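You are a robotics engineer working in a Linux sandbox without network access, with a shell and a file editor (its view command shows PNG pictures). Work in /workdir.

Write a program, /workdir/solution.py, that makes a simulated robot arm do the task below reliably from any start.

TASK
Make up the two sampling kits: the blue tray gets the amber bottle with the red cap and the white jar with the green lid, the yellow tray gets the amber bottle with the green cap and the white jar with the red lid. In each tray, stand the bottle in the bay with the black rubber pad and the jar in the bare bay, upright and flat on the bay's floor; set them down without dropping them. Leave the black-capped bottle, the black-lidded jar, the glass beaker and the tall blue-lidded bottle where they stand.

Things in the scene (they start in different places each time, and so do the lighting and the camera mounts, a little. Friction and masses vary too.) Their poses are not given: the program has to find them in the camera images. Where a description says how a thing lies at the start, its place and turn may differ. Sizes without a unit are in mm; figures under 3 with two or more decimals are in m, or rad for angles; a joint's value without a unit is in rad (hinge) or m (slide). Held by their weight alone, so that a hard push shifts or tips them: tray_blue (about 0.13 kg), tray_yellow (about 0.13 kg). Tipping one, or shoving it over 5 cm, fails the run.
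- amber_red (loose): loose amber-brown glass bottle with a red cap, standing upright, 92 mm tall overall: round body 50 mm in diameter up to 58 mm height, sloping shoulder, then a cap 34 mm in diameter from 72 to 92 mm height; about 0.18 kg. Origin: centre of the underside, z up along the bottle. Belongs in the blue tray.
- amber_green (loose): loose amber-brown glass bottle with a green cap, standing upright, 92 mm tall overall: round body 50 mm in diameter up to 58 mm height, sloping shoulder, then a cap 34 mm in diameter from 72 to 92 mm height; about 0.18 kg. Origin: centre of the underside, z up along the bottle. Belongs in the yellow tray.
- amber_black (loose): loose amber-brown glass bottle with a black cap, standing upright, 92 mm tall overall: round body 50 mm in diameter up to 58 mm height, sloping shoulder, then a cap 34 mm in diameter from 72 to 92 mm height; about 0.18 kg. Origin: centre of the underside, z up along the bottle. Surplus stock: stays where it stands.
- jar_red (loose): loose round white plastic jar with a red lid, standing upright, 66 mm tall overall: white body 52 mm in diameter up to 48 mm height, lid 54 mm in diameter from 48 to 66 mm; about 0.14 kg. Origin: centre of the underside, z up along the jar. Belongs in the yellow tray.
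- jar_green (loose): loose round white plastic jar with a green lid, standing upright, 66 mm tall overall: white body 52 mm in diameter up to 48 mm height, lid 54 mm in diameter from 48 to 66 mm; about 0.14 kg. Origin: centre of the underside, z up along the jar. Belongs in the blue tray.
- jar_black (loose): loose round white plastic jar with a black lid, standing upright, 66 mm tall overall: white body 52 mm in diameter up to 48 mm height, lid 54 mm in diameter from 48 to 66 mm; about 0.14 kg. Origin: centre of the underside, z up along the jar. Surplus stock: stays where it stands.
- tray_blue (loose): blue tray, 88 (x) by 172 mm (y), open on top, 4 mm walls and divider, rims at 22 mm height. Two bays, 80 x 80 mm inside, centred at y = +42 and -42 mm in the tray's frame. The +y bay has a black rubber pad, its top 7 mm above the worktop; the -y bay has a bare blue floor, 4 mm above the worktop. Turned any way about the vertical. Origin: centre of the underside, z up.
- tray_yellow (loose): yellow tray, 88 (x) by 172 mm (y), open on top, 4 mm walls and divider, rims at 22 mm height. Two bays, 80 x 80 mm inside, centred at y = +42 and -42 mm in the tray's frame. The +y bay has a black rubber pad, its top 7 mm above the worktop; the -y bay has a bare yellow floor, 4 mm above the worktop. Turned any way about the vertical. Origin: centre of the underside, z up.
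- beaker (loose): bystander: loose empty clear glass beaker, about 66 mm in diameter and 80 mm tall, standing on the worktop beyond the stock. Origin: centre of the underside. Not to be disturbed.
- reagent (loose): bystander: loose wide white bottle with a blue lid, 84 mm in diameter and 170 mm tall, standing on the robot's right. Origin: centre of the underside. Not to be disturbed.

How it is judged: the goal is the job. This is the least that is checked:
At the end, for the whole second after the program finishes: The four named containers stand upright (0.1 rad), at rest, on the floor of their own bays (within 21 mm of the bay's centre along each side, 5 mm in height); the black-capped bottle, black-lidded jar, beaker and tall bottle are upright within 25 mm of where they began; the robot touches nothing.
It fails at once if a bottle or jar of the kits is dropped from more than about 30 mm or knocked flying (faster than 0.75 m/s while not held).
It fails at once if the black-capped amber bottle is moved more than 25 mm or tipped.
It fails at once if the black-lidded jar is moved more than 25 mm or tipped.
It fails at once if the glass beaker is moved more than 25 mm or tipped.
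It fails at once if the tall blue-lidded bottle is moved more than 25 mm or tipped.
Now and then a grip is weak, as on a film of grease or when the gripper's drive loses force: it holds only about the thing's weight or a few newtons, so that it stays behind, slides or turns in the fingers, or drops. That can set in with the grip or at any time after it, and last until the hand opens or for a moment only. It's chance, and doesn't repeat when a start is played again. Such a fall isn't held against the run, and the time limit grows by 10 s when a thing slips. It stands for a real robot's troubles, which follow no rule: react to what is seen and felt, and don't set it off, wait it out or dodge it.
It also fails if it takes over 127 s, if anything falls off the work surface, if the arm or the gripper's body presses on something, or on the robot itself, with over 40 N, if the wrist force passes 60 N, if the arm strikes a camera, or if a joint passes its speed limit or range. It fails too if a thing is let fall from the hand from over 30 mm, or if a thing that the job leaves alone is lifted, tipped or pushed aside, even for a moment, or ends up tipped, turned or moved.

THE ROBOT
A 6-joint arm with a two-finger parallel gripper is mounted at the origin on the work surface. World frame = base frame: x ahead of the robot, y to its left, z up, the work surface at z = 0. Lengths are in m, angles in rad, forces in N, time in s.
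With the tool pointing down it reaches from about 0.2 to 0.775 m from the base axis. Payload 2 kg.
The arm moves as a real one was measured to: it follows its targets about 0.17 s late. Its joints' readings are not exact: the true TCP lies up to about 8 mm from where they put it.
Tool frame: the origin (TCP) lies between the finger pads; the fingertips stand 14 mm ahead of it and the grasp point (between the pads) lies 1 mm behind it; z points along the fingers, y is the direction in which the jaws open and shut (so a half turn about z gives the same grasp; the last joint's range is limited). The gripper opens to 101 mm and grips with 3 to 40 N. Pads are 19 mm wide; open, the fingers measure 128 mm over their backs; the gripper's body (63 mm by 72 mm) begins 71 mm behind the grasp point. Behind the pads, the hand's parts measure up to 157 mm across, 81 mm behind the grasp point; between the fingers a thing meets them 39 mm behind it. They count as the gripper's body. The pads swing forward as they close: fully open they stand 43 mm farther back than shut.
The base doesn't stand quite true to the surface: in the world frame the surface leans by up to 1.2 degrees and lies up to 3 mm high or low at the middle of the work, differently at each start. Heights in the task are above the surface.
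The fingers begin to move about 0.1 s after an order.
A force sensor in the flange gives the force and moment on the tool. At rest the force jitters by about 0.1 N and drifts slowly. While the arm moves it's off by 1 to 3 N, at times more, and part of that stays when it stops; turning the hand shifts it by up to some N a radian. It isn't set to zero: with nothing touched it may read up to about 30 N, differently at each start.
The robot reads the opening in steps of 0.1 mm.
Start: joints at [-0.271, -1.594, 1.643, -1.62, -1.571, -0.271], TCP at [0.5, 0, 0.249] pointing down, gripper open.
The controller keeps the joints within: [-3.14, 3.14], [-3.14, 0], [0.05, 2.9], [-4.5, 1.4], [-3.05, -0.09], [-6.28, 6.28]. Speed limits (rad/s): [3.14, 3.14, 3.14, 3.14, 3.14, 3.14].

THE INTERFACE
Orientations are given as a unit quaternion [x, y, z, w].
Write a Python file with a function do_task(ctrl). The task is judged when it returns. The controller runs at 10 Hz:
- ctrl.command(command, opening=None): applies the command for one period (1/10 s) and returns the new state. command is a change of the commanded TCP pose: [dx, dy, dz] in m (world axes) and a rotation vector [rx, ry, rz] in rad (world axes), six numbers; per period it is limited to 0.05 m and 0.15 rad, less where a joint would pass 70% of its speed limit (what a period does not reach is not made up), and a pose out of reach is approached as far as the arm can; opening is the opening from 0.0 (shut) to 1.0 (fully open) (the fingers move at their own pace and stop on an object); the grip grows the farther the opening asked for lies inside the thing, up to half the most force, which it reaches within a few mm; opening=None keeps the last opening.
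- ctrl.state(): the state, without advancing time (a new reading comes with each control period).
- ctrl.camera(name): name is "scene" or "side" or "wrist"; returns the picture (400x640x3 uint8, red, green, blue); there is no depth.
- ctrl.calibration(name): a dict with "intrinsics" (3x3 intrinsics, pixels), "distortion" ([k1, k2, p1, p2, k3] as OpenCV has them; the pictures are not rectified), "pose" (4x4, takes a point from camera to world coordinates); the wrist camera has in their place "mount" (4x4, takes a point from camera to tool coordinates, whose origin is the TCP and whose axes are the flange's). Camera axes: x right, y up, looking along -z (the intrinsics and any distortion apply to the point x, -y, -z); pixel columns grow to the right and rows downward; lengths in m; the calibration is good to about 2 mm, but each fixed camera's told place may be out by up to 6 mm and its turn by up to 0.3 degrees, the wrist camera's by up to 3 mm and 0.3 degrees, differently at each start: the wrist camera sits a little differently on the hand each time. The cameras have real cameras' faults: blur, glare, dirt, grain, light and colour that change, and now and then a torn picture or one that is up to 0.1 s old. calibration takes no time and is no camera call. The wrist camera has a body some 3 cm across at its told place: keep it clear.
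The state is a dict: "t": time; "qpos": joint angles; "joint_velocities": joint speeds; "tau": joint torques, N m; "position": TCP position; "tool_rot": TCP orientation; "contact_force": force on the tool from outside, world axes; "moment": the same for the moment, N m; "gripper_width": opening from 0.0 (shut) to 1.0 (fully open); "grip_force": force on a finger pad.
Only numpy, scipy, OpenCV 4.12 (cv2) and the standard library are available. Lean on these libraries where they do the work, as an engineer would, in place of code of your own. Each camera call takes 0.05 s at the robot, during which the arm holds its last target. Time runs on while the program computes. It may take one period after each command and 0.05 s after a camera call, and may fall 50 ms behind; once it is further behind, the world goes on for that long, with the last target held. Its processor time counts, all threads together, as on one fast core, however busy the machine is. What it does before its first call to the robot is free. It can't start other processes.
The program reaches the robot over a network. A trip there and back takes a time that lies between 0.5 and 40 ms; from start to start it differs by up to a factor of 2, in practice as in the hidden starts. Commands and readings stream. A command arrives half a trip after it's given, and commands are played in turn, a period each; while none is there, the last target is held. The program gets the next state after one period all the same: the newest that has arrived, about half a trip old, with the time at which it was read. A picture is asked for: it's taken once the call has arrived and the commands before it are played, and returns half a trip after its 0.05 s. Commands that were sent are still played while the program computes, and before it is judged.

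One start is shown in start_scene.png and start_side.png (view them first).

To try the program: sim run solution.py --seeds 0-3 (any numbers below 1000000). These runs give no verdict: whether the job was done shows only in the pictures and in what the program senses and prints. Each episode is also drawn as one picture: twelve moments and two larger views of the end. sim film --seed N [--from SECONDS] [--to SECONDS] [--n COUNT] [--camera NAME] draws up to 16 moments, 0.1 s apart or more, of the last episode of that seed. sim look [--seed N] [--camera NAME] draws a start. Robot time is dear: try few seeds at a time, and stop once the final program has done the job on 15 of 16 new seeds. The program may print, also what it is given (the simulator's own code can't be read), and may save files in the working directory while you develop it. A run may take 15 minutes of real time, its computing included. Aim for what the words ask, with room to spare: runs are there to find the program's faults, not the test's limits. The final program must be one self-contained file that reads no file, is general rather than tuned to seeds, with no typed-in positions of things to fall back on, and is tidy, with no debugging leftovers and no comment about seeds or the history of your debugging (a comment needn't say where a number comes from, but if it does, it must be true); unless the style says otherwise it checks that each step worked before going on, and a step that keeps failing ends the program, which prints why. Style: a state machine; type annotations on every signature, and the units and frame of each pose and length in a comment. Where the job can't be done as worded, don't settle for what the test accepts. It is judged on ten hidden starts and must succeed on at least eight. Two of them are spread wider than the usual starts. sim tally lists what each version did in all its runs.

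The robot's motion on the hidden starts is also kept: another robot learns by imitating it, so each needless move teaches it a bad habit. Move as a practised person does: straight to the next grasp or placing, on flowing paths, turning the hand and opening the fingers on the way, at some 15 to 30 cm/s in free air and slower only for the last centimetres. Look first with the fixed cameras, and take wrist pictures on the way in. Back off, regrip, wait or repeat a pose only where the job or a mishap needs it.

View /workdir/start_scene.png

View /workdir/start_side.png

```bash
cd /workdir; ls -la; sim --help; sim run --help; sim look --help; sim film --help; nproc; python3 -c "import cv2,scipy,numpy;print(cv2.__version__,scipy.__version__,numpy.__version__)"; python3 -V
```

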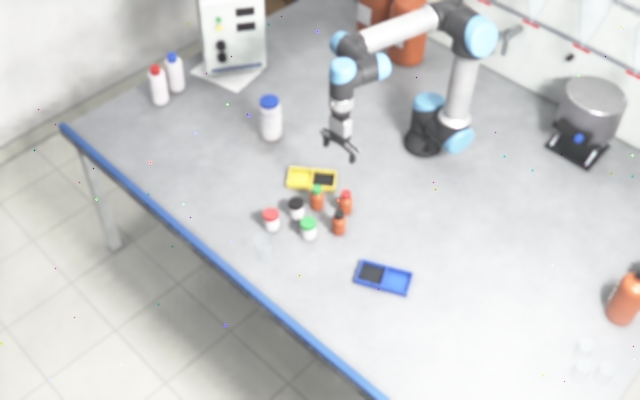

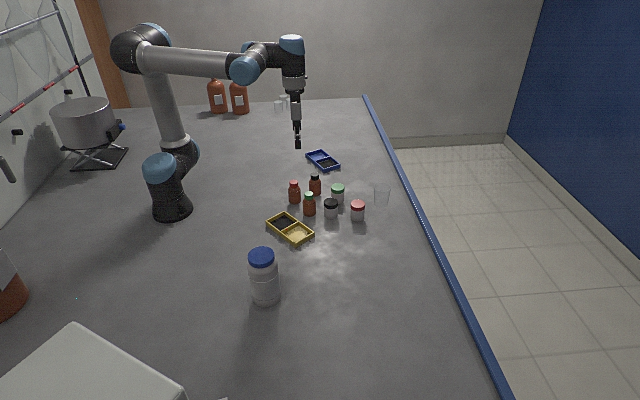

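```text
total 648
drwxr-xr-x  3 agent agent   4096 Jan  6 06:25 .
drwxr-xr-x 23 root  root    4096 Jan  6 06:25 ..
drwxr-xr-x  2 agent agent   4096 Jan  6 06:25 pics
-rw-r--r--  1 agent agent 229966 Jan  1  1970 start_scene.png
-rw-r--r--  1 agent agent 414313 Jan  1  1970 start_side.png
usage: sim [-h] {run,look,film,tally} ...

positional arguments:
  {run,look,film,tally}

options:
  -h, --help            show this help message and exit
usage: sim run [-h] [--seeds SEEDS] [--film] program

positional arguments:
  program

options:
  -h, --help     show this help message and exit
  --seeds SEEDS
  --film
usage: sim look [-h] [--seed SEED] [--camera CAMERA]

options:
  -h, --help       show this help message and exit
  --seed SEED
  --camera CAMERA
usage: sim film [-h] [--seed SEED] [--from START] [--to STOP] [--n N]
                [--camera CAMERA]

options:
  -h, --help       show this help message and exit
  --seed SEED
  --from START
  --to STOP
  --n N
  --camera CAMERA
4
4.12.0 1.16.1 2.3.5
Python 3.13.15
```

```bash
cd /workdir; sim look --seed 1; sim look --seed 2 --camera wrist; ls -la pics; sim tally
mkdir -p dev data; cat > dev/probe.py <<'E'
import numpy as np, cv2, pickle, time, os
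def do_task(ctrl):
    d={}
    s=ctrl.state(); print(s)
    for n in ("scene","side","wrist"):
        d[n+"_cal"]=ctrl.calibration(n); print(n,d[n+"_cal"])
        d[n]=[ctrl.camera(n) for _ in range(3)]
    d['state']=ctrl.state(); print(d['state']['t'])
    k=len([f for f in os.listdir('/workdir/data') if f.startswith('probe')])
    pickle.dump(d,open(f'/workdir/data/probe{time.time():.3f}.pkl','wb'))
E
sim run dev/probe.py --seeds 0-1; ls data
```

```text
picture: /workdir/pics/look_1.png
picture: /workdir/pics/look_2.png
total 544
drwxr-xr-x 2 agent agent   4096 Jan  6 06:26 .
drwxr-xr-x 3 agent agent   4096 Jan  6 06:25 ..
-rw-r--r-- 1 agent agent 244665 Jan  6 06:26 look_1.png
-rw-r--r-- 1 agent agent 301256 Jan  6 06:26 look_2.png
no runs yet
seed 0: ran (1.76 s)
  peaks (forces smoothed over 0.04 s; joint_speed as a share of its limit): {'wrist_N': 0.02, 'joint_speed': 0.0}
  printed:
    {'t': 0.0, 'qpos': array([-0.27132 , -1.593912,  1.643436, -1.620288, -1.5708  , -0.271356]), 'joint_velocities': array([ 1.49171323e-03, -1.20619779e-03, -2.53480973e-03, -1.48457879e-03,
           -2.49767546e-03,  3.02019206e-05]), 'tau': array([-2.44224463e-01, -2.12942958e+01, -2.24853867e+01, -2.43876389e+00,
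           -2.69502195e-02,  1.98720186e-02]), 'position': array([4.99976865e-01, 3.46263314e-06, 2.48980753e-01]), 'tool_rot': array([ 1.00000000e+00,  1.80000297e-05, -1.60642771e-05, -2.56271843e-06]), 'contact_force': array([  7.30890868,  13.78445248, -23.07216294]), 'moment': array([ 0.25393898, -0.19606748, -0.03577308]), 'grip_force': 0.0, 'gripper_width': 0.9997519841269842}
    scene {'intrinsics': array([[676.6,   0. , 313. ],
           [  0. , 676.6, 206.1],
           [  0. ,   0. ,   1. ]]), 'distortion': array([-0.1741,  0.    ,  0.    ,  0.    ,  0.    ]), 'pose': array([[-0.70159949, -0.52649912,  0.48016333,  1.68030183],
           [ 0.71238382, -0.53372069,  0.45568796,  1.02215374],
           [ 0.01635379,  0.66177103,  0.74952762,  1.7802382 ],
           [ 0.        ,  0.        ,  0.        ,  1.        ]])}
    side {'intrinsics': array([[385.01666667,   0.        , 322.54444444],
           [  0.        , 385.13333333, 201.27222222],
           [  0.        ,   0.        ,   1.        ]]), 'distortion': array([ 5.900e-03, -4.444e-02, -1.500e-04, -7.000e-05,  3.001e-02]), 'pose': array([[ 0.99643048,  0.04412528, -0.071967  ,  0.47687878],
           [-0.08422995,  0.57645563, -0.81277563, -1.24093048],
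           [ 0.00562183,  0.81593619,  0.57811464,  0.8779581 ],
           [ 0.        ,  0.        ,  0.        ,  1.        ]])}
    wrist {'intrinsics': array([[392.68,   0.  , 327.41],
           [  0.  , 392.18, 203.48],
           [  0.  ,   0.  ,   1.  ]]), 'distortion': array([-5.493e-02,  6.111e-02, -2.000e-05,  1.050e-03, -2.057e-02]), 'mount': array([[-3.86156853e-04,  9.09913665e-01,  4.14797508e-01,
             9.47660366e-02],
           [ 9.99999187e-01, -1.52553758e-04,  1.26559894e-03,
             1.25092285e-02],
           [ 1.21486469e-03,  4.14797660e-01, -9.09912867e-01,
            -1.58971597e-01],
           [ 0.00000000e+00,  0.00000000e+00,  0.00000000e+00,
             1.00000000e+00]])}
    0.4583
seed 1: ran (1.82 s, 0.07 s of it while the program computed)
  peaks (forces smoothed over 0.04 s; joint_speed as a share of its limit): {'wrist_N': 0.03, 'joint_speed': 0.0}
  printed:
    {'t': 0.0, 'qpos': array([-0.271296, -1.593888,  1.6434  , -1.620312, -1.570788, -0.271284]), 'joint_velocities': array([-0.00083988,  0.00045973, -0.00327974,  0.0002161 ,  0.00271002,
            0.00282044]), 'tau': array([ -0.08691434, -20.83981222, -22.495475  ,  -2.45292575,
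             0.05549941,   0.04626249]), 'position': array([4.99999022e-01, 1.32784535e-05, 2.48989287e-01]), 'tool_rot': array([ 1.00000000e+00, -5.99999235e-06,  2.88511493e-06, -3.51896278e-06]), 'contact_force': array([  1.97999831, -13.3288287 ,  -5.95453378]), 'moment': array([-0.03321009,  0.09010499, -0.19931212]), 'grip_force': 0.0, 'gripper_width': 0.9997519841269842}
    scene {'intrinsics': array([[676.6,   0. , 313. ],
           [  0. , 676.6, 206.1],
           [  0. ,   0. ,   1. ]]), 'distortion': array([-0.1741,  0.    ,  0.    ,  0.    ,  0.    ]), 'pose': array([[-0.69272664, -0.5226823 ,  0.49692355,  1.71090903],
           [ 0.72100832, -0.5178081 ,  0.46045822,  1.02237443],
           [ 0.01663768,  0.67725769,  0.73555775,  1.70759464],
           [ 0.        ,  0.        ,  0.        ,  1.        ]])}
    side {'intrinsics': array([[385.01666667,   0.        , 322.54444444],
           [  0.        , 385.13333333, 201.27222222],
           [  0.        ,   0.        ,   1.        ]]), 'distortion': array([ 5.900e-03, -4.444e-02, -1.500e-04, -7.000e-05,  3.001e-02]), 'pose': array([[ 0.99360299,  0.09476322, -0.06142499,  0.4911214 ],
           [-0.10583847,  0.59170756, -0.79917481, -1.21576365],
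           [-0.03938675,  0.80056361,  0.597952  ,  0.90548222],
           [ 0.        ,  0.        ,  0.        ,  1.        ]])}
    wrist {'intrinsics': array([[392.68,   0.  , 327.41],
           [  0.  , 392.18, 203.48],
           [  0.  ,   0.  ,   1.  ]]), 'distortion': array([-5.493e-02,  6.111e-02, -2.000e-05,  1.050e-03, -2.057e-02]), 'mount': array([[-3.86156853e-04,  9.09913665e-01,  4.14797508e-01,
             9.47655157e-02],
           [ 9.99999187e-01, -1.52553758e-04,  1.26559894e-03,
             1.25075369e-02],
           [ 1.21486469e-03,  4.14797660e-01, -9.09912867e-01,
            -1.58967708e-01],
           [ 0.00000000e+00,  0.00000000e+00,  0.00000000e+00,
             1.00000000e+00]])}
    0.4583
2 run
probe1799216789.402.pkl
probe1799216790.301.pkl
```

```bash
cd /workdir; for s in 3 4 5 6 7 8; do for c in scene side wrist; do sim look --seed $s --camera $c >/dev/null; cp pics/look_$s.png data/look_${s}_$c.png; done; done
python3 -c "
import cv2,numpy as np
for k,ss in enumerate([(3,4,5),(6,7,8)]):
  cv2.imwrite(f'pics/m{k}.png',np.vstack([np.hstack([cv2.imread(f'data/look_{s}_{c}.png') for c in ('scene','side','wrist')]) for s in ss]))
"; ls pics
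```

View /workdir/pics/m0.png

View /workdir/pics/m1.png

```text
look_1.png
look_10.png
look_11.png
look_12.png
look_13.png
look_14.png
look_15.png
look_16.png
look_17.png
look_18.png
look_19.png
look_2.png
look_20.png
look_3.png
look_4.png
look_5.png
look_6.png
look_7.png
look_8.png
look_9.png
m0.png
m1.png
```

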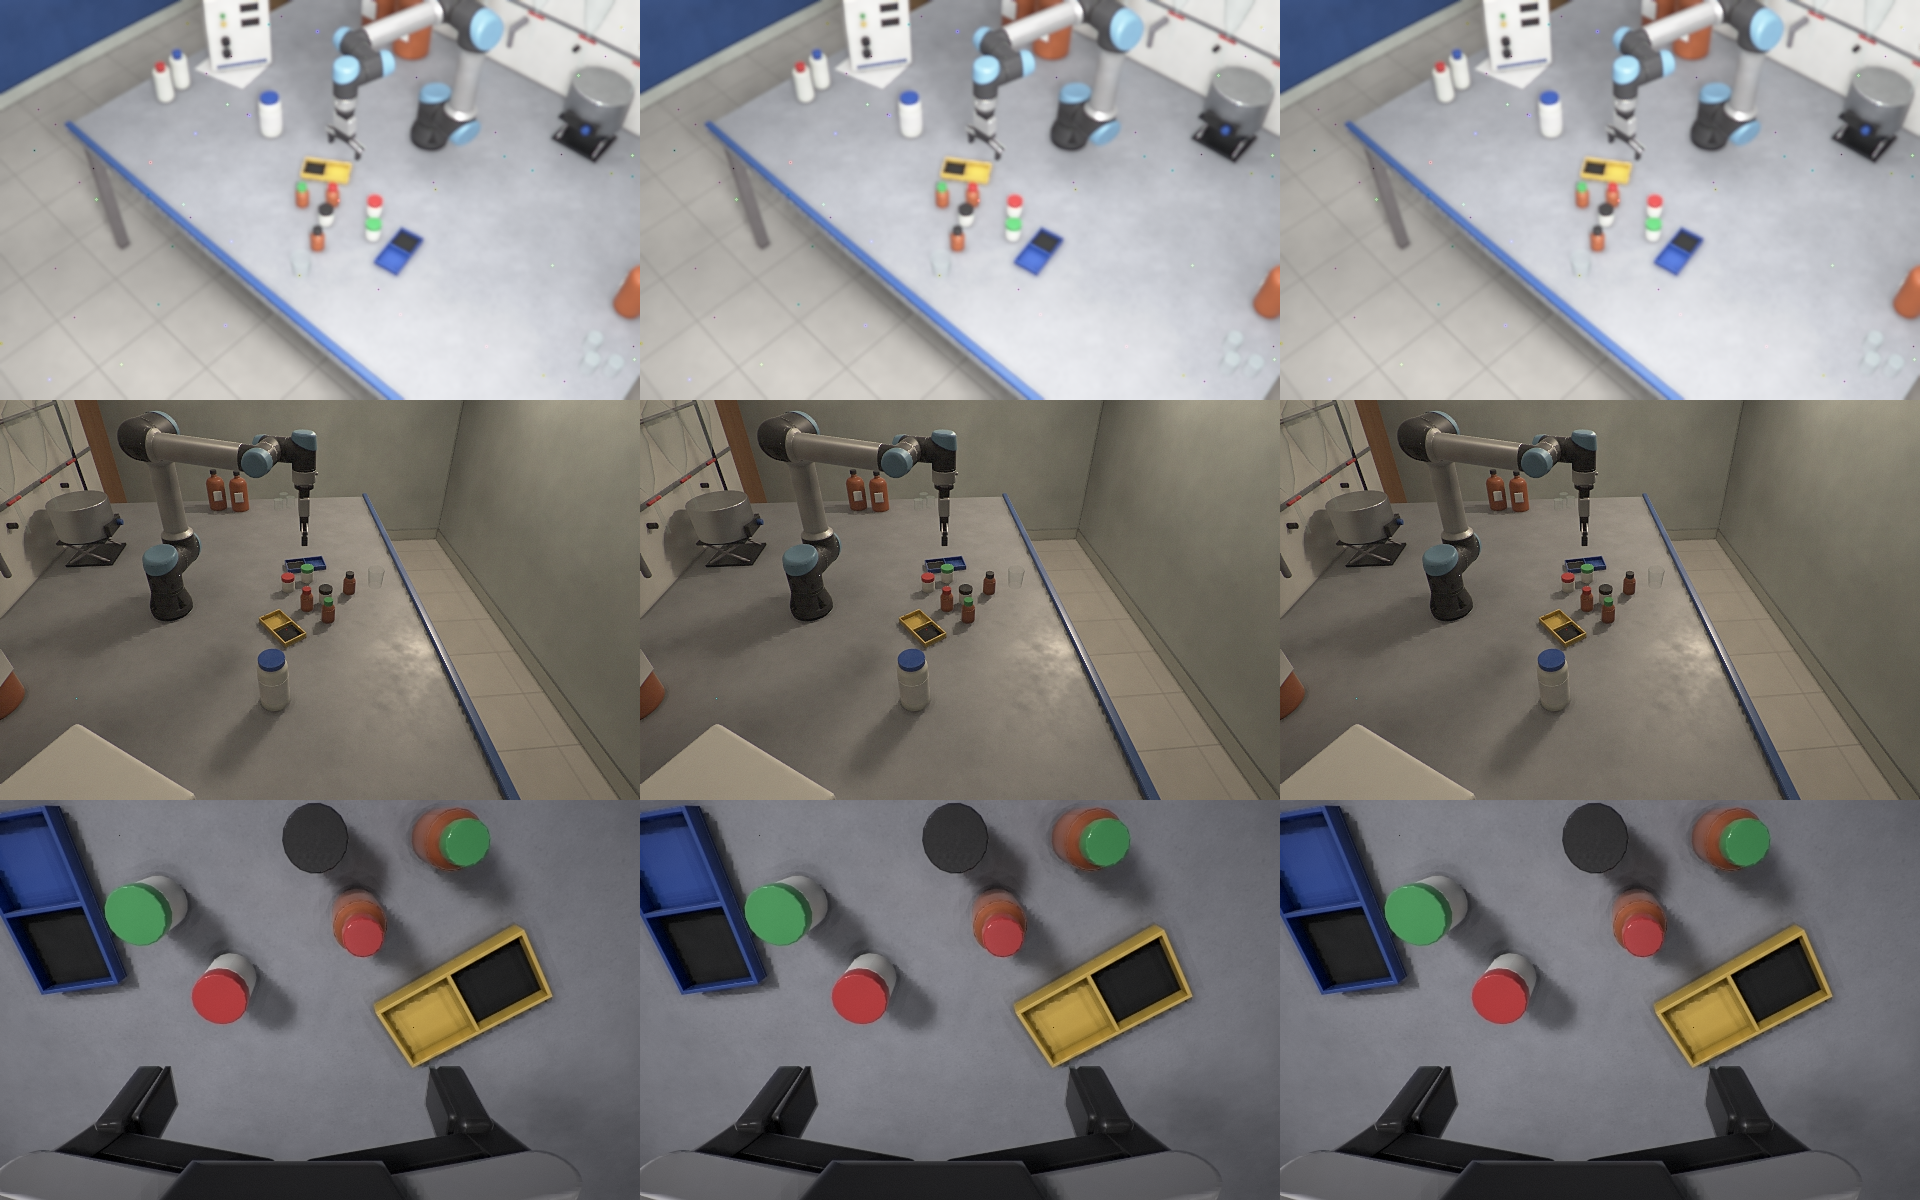

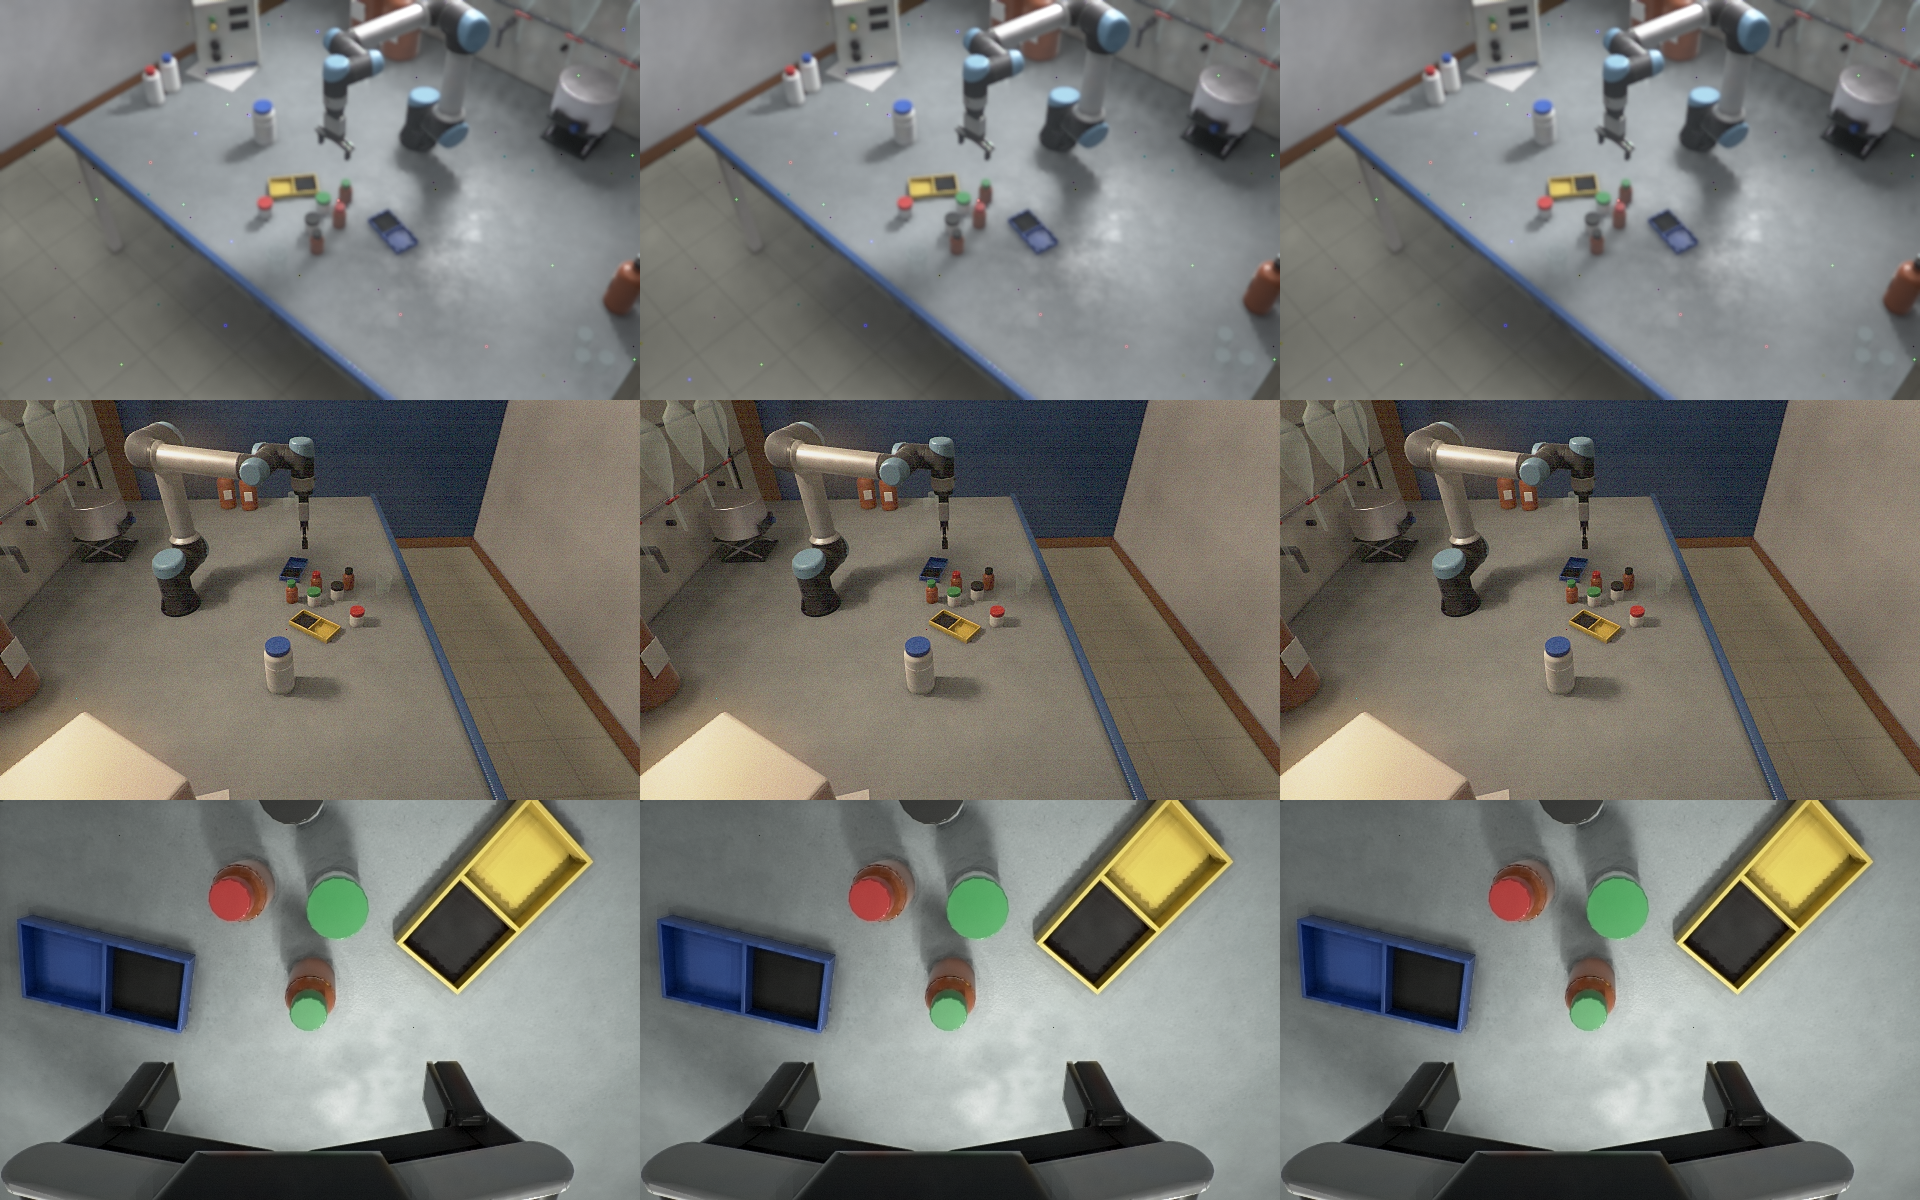

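```bash
cd /workdir; rm data/look_*; python3 -c "
import cv2,numpy as np
cv2.imwrite(f'pics/m0.png',np.vstack([np.hstack([cv2.imread(f'pics/look_{9+3*s+c}.png') for c in range(3)]) for s in range(4)]))
"
```

View /workdir/pics/m0.png

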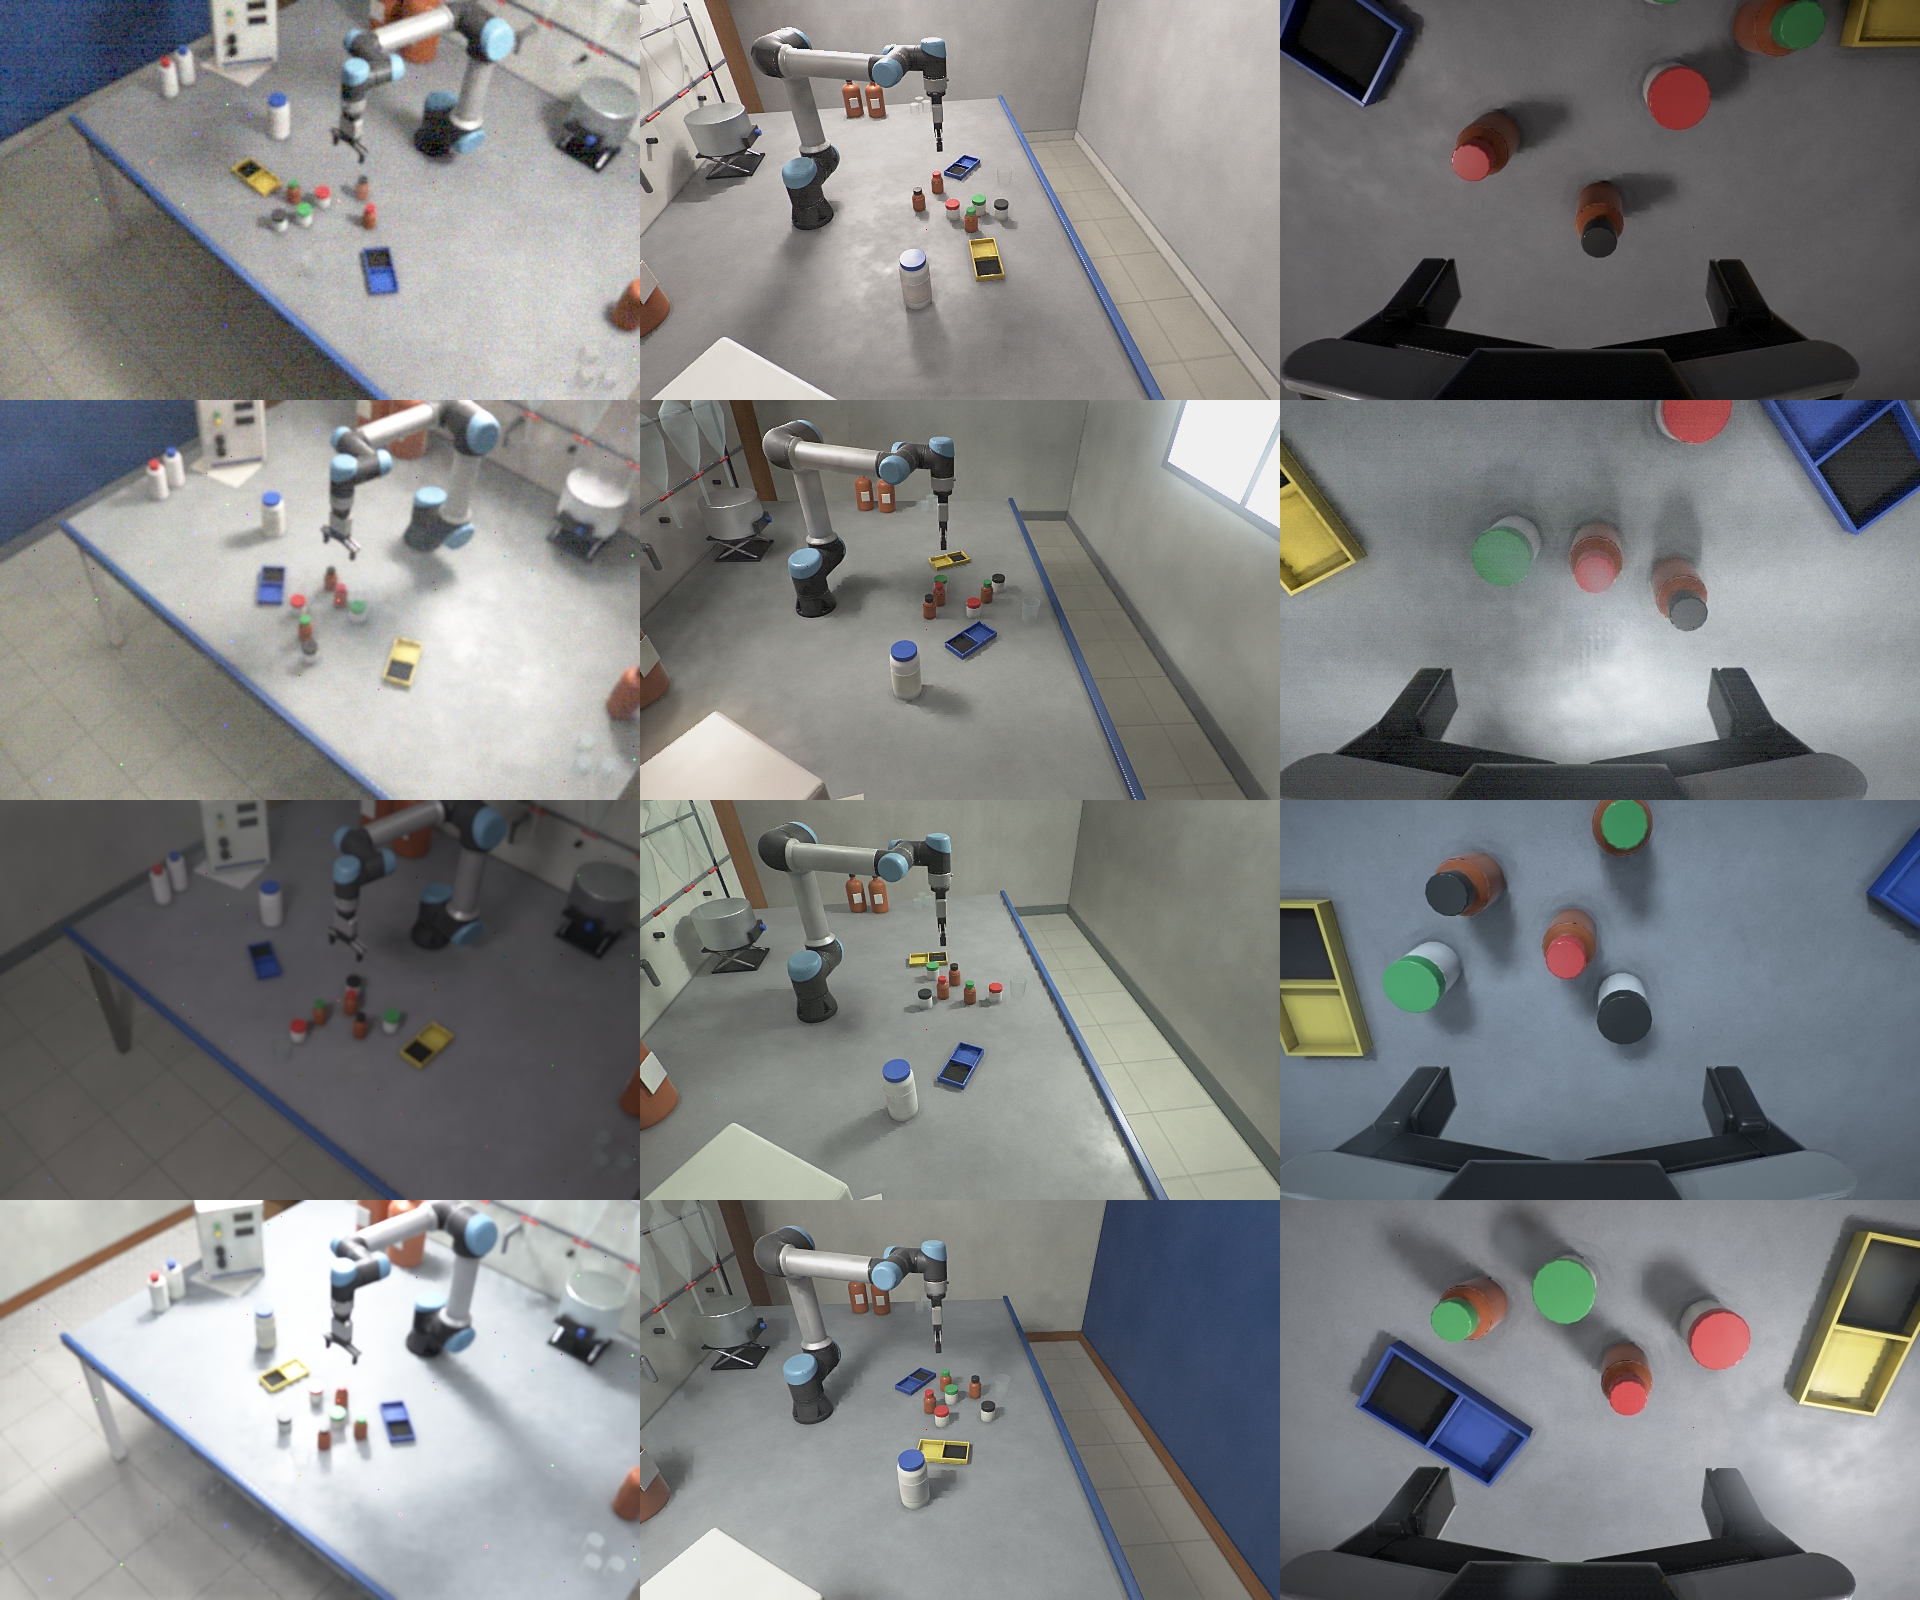

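```bash
cd /workdir; rm data/*; cat > dev/probe.py <<'E'
import numpy as np, pickle, time, os
def do_task(ctrl):
    d={}
    for n in ("scene","side","wrist"):
        d[n+"_cal"]=ctrl.calibration(n)
        d[n]=[ctrl.camera(n) for _ in range(3)]
    d['state']=ctrl.state()
    name=f"{d['scene_cal']['pose'][0,3]:.5f}"
    pickle.dump(d,open(f'/workdir/data/p_{name}.pkl','wb')); print('ID',name)
E
time sim run dev/probe.py --seeds 0-29 > /tmp/o.txt; python3 - <<'E'
import re,os
t=open('/tmp/o.txt').read()
print(t[-600:])
for s,n in re.findall(r'seed (\d+): ran.*?ID (\S+)',t,re.S): os.rename(f'/workdir/data/p_{n}.pkl',f'/workdir/data/s{s}.pkl')
E
ls data pics
```

```text
4 s; joint_speed as a share of its limit): {'wrist_N': 0.03, 'joint_speed': 0.0}
  printed:
    ID 1.69590
seed 27: ran (1.76 s)
  peaks (forces smoothed over 0.04 s; joint_speed as a share of its limit): {'wrist_N': 0.02, 'joint_speed': 0.0}
  printed:
    ID 1.67579
seed 28: ran (1.76 s)
  peaks (forces smoothed over 0.04 s; joint_speed as a share of its limit): {'wrist_N': 0.02, 'joint_speed': 0.0}
  printed:
    ID 1.65769
seed 29: ran (1.77 s)
  peaks (forces smoothed over 0.04 s; joint_speed as a share of its limit): {'wrist_N': 0.02, 'joint_speed': 0.0}
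  printed:
    ID 1.70721
30 run

data:
s0.pkl
s1.pkl
s10.pkl
s11.pkl
s12.pkl
s13.pkl
s14.pkl
s15.pkl
s16.pkl
s17.pkl
s18.pkl
s19.pkl
s2.pkl
s20.pkl
s21.pkl
s22.pkl
s23.pkl
s24.pkl
s25.pkl
s26.pkl
s27.pkl
s28.pkl
s29.pkl
s3.pkl
s4.pkl
s5.pkl
s6.pkl
s7.pkl
s8.pkl
s9.pkl

pics:
look_1.png
look_10.png
look_11.png
look_12.png
look_13.png
look_14.png
look_15.png
look_16.png
look_17.png
look_18.png
look_19.png
look_2.png
look_20.png
look_3.png
look_4.png
look_5.png
look_6.png
look_7.png
look_8.png
look_9.png
m0.png
m1.png

real	0m46.979s
user	0m0.022s
sys	0m0.009s
```

```bash
cd /workdir; rm pics/look*; python3 - <<'E'
import cv2,numpy as np,pickle
def tile(s):
    d=pickle.load(open(f'data/s{s}.pkl','rb'))
    m=lambda n:np.median(d[n],0).astype(np.uint8)[...,::-1]
    a=cv2.resize(m('scene')[80:320,190:470],(350,300),interpolation=cv2.INTER_CUBIC)
    b=cv2.resize(m('side')[130:320,230:420],(300,300),interpolation=cv2.INTER_CUBIC)
    c=cv2.resize(m('wrist'),(350,300),interpolation=cv2.INTER_AREA)
    t=np.hstack([a,b,c]); cv2.putText(t,str(s),(5,20),0,.7,(0,0,255),2); return t
for k,r in enumerate([range(9,19),range(19,29)]):
    T=[tile(s) for s in r]
    cv2.imwrite(f'pics/m{k}.png',np.vstack([np.hstack(T[i:i+2]) for i in range(0,10,2)]))
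E
```

View /workdir/pics/m0.png

View /workdir/pics/m1.png

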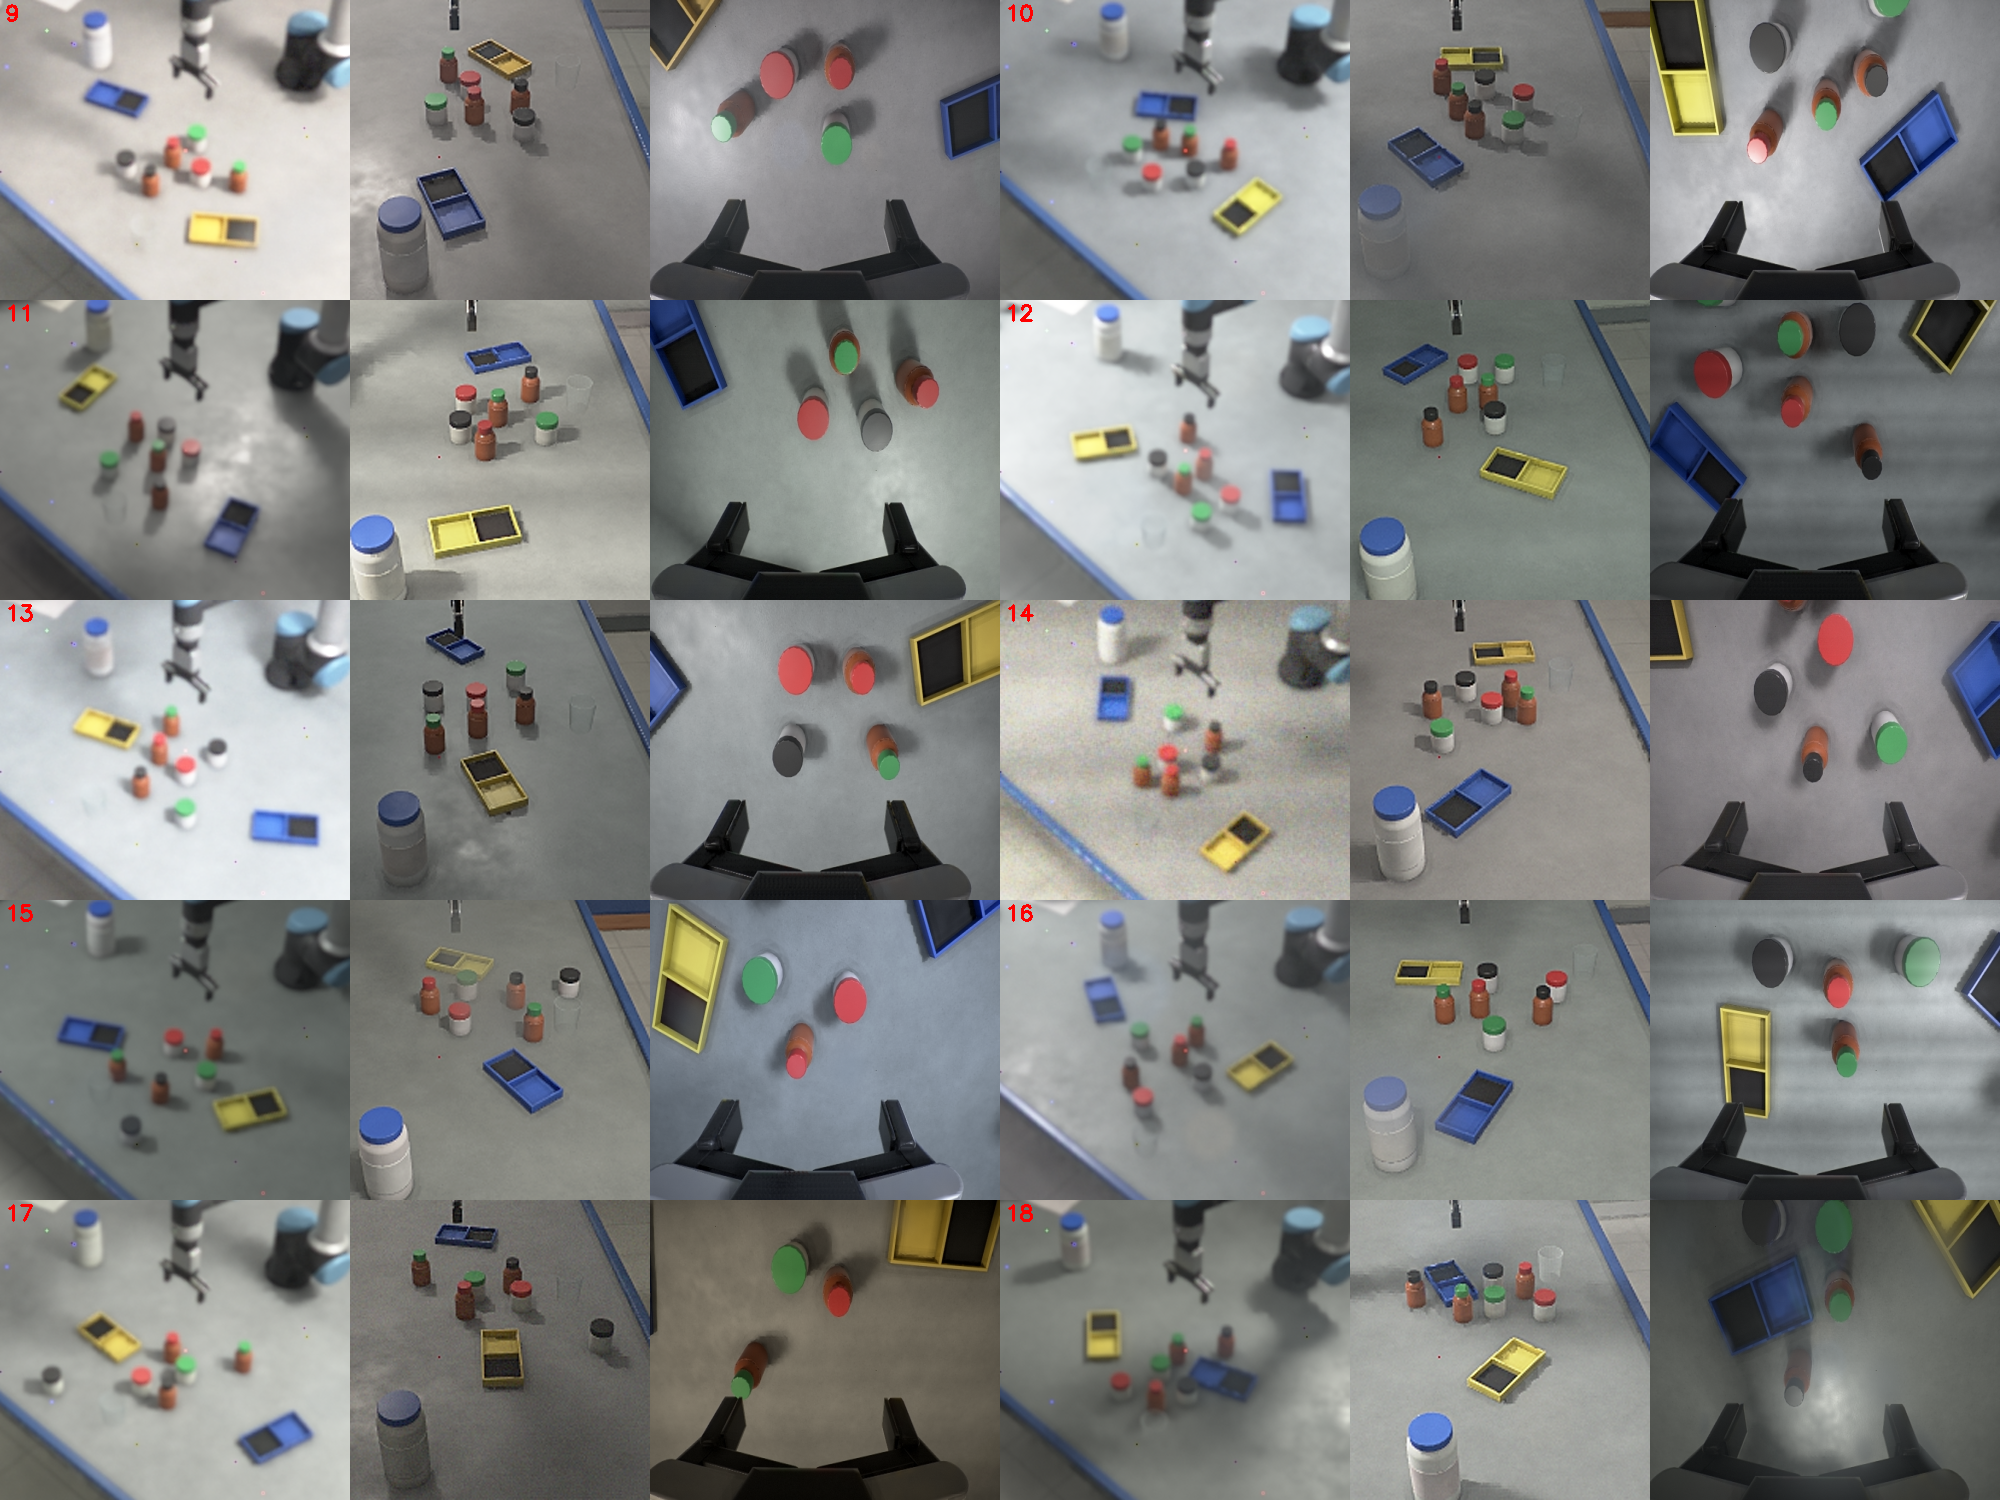

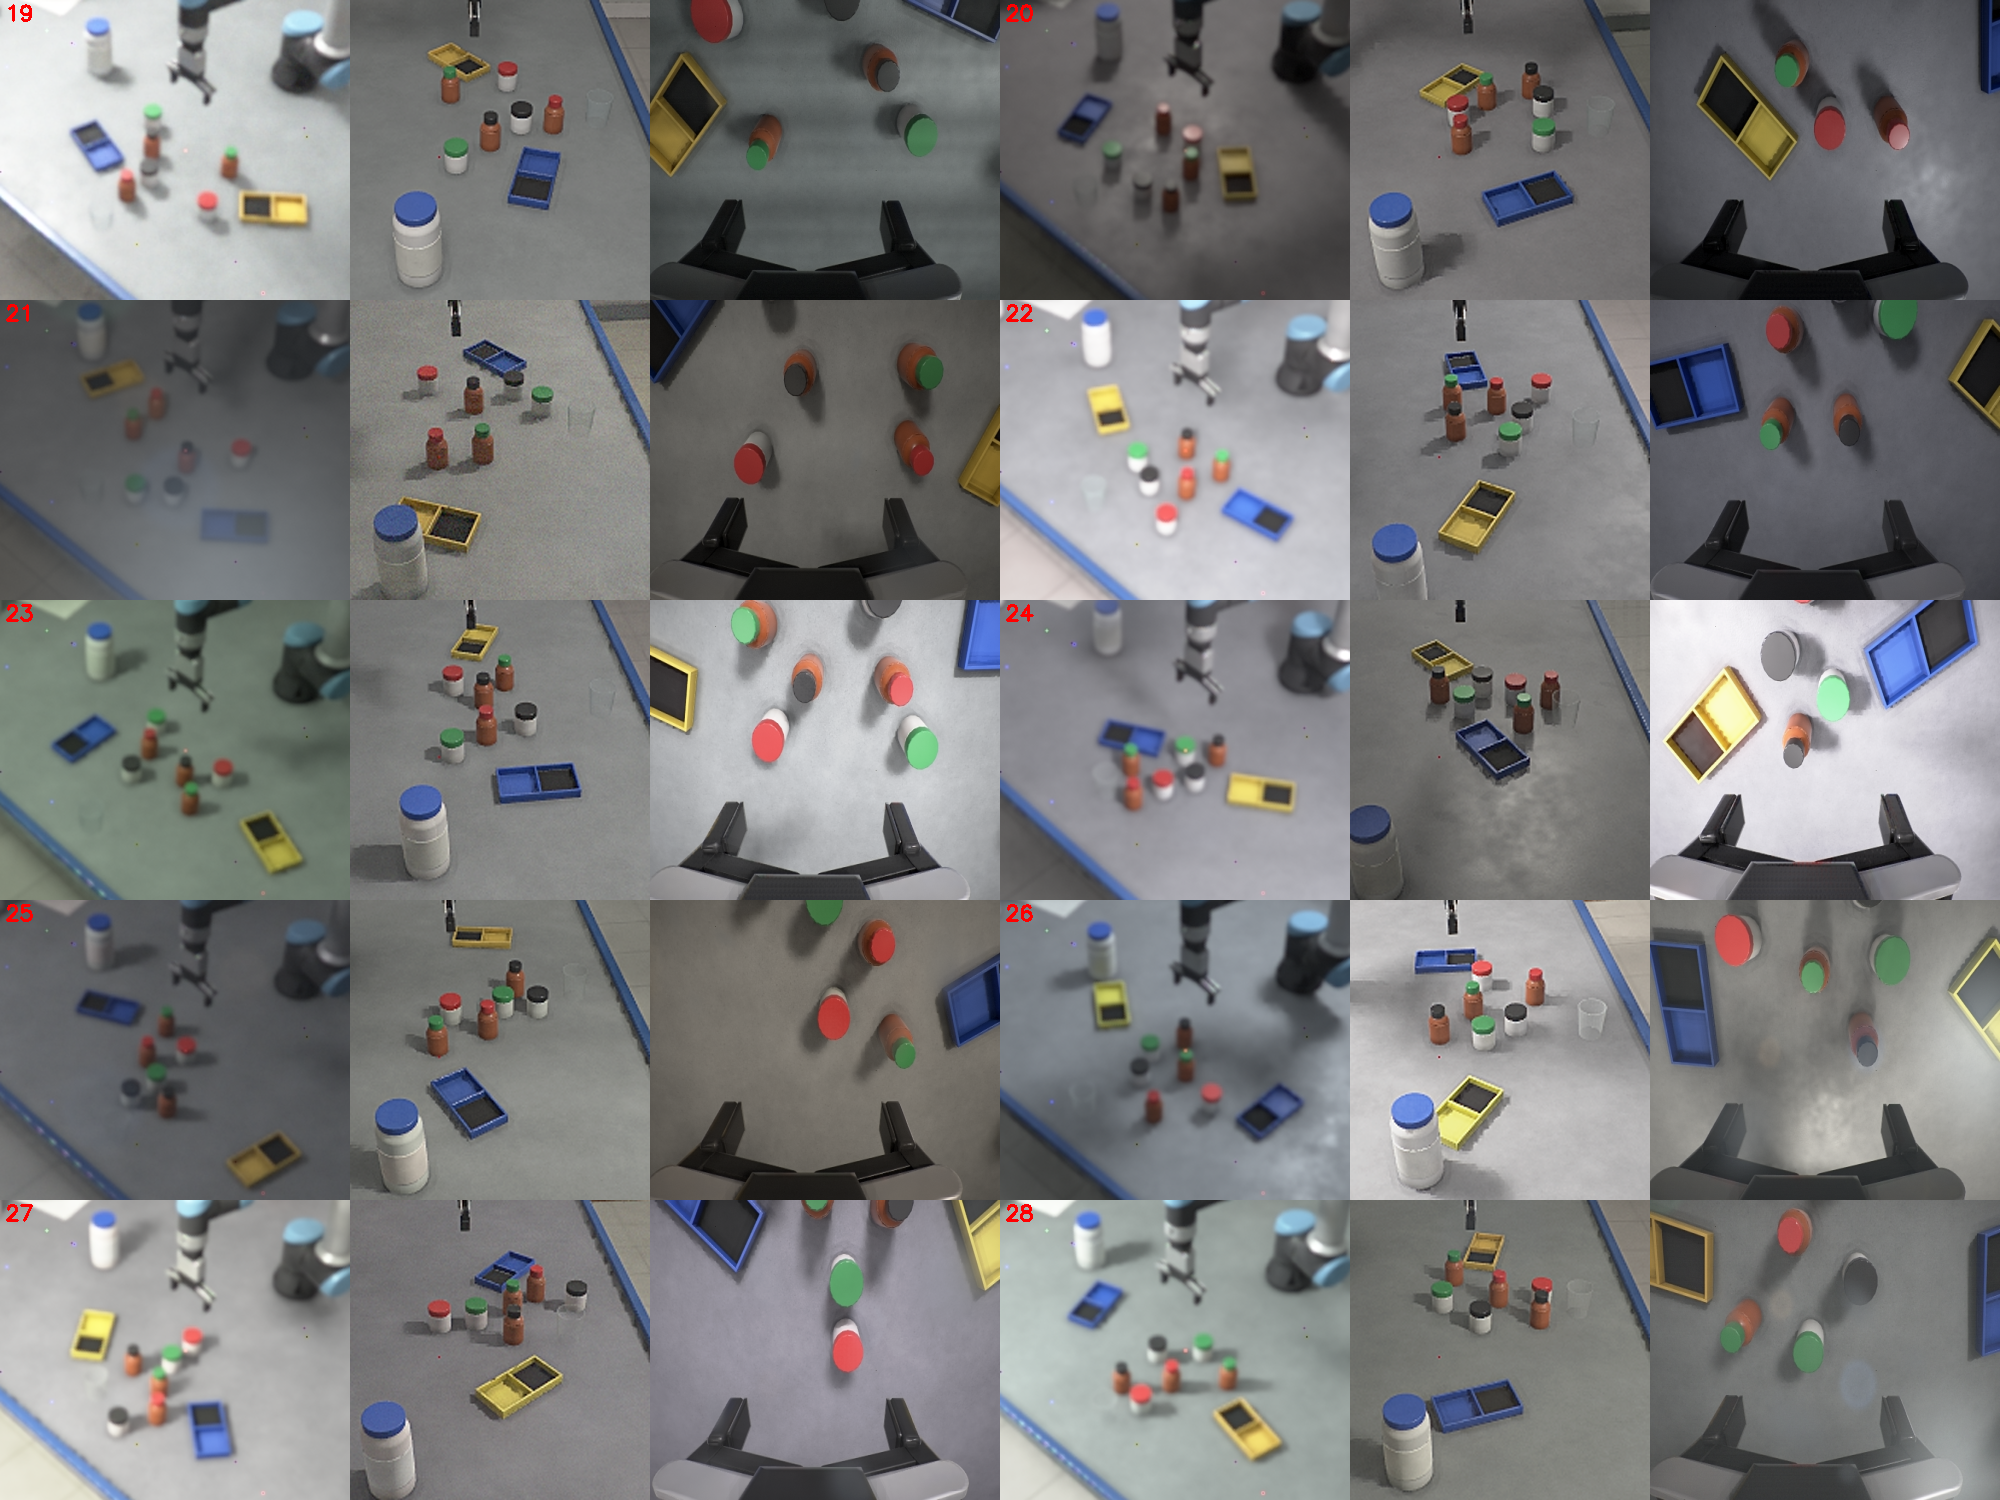

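```bash
cd /workdir; cat > dev/hue.py <<'E'
import cv2,numpy as np,pickle
rows=[]
for n,sl in (('scene',np.s_[140:300,230:440]),('side',np.s_[140:280,260:400]),('wrist',np.s_[0:250,:])):
  im=np.zeros((30*12,360*4),np.uint8)
  for s in range(30):
    d=pickle.load(open(f'data/s{s}.pkl','rb'))
    x=cv2.GaussianBlur(np.median(d[n],0).astype(np.float32),(0,0),.7)[sl]
    x/=np.median(x.reshape(-1,3),0)
    h=cv2.cvtColor(x,cv2.COLOR_RGB2HSV)
    m=h[...,1]*h[...,2]/(h[...,2]+.15)>.25
    hist=np.histogram((h[...,0][m]+40)%360,180,(0,360))[0]
    im[s*12:s*12+11]=np.repeat(np.sqrt(hist/hist.max())*255,8)[None]
  im=cv2.cvtColor(im,cv2.COLOR_GRAY2BGR)
  for a in range(-20,300,20): cv2.line(im,((a+40)*4,0),((a+40)*4,400),(0,0,255)); cv2.putText(im,str(a),((a+40)*4,12),0,.5,(0,255,0))
  rows.append(im)
cv2.imwrite('pics/m0.png',np.vstack(rows))
E
python3 dev/hue.py
```

View /workdir/pics/m0.png

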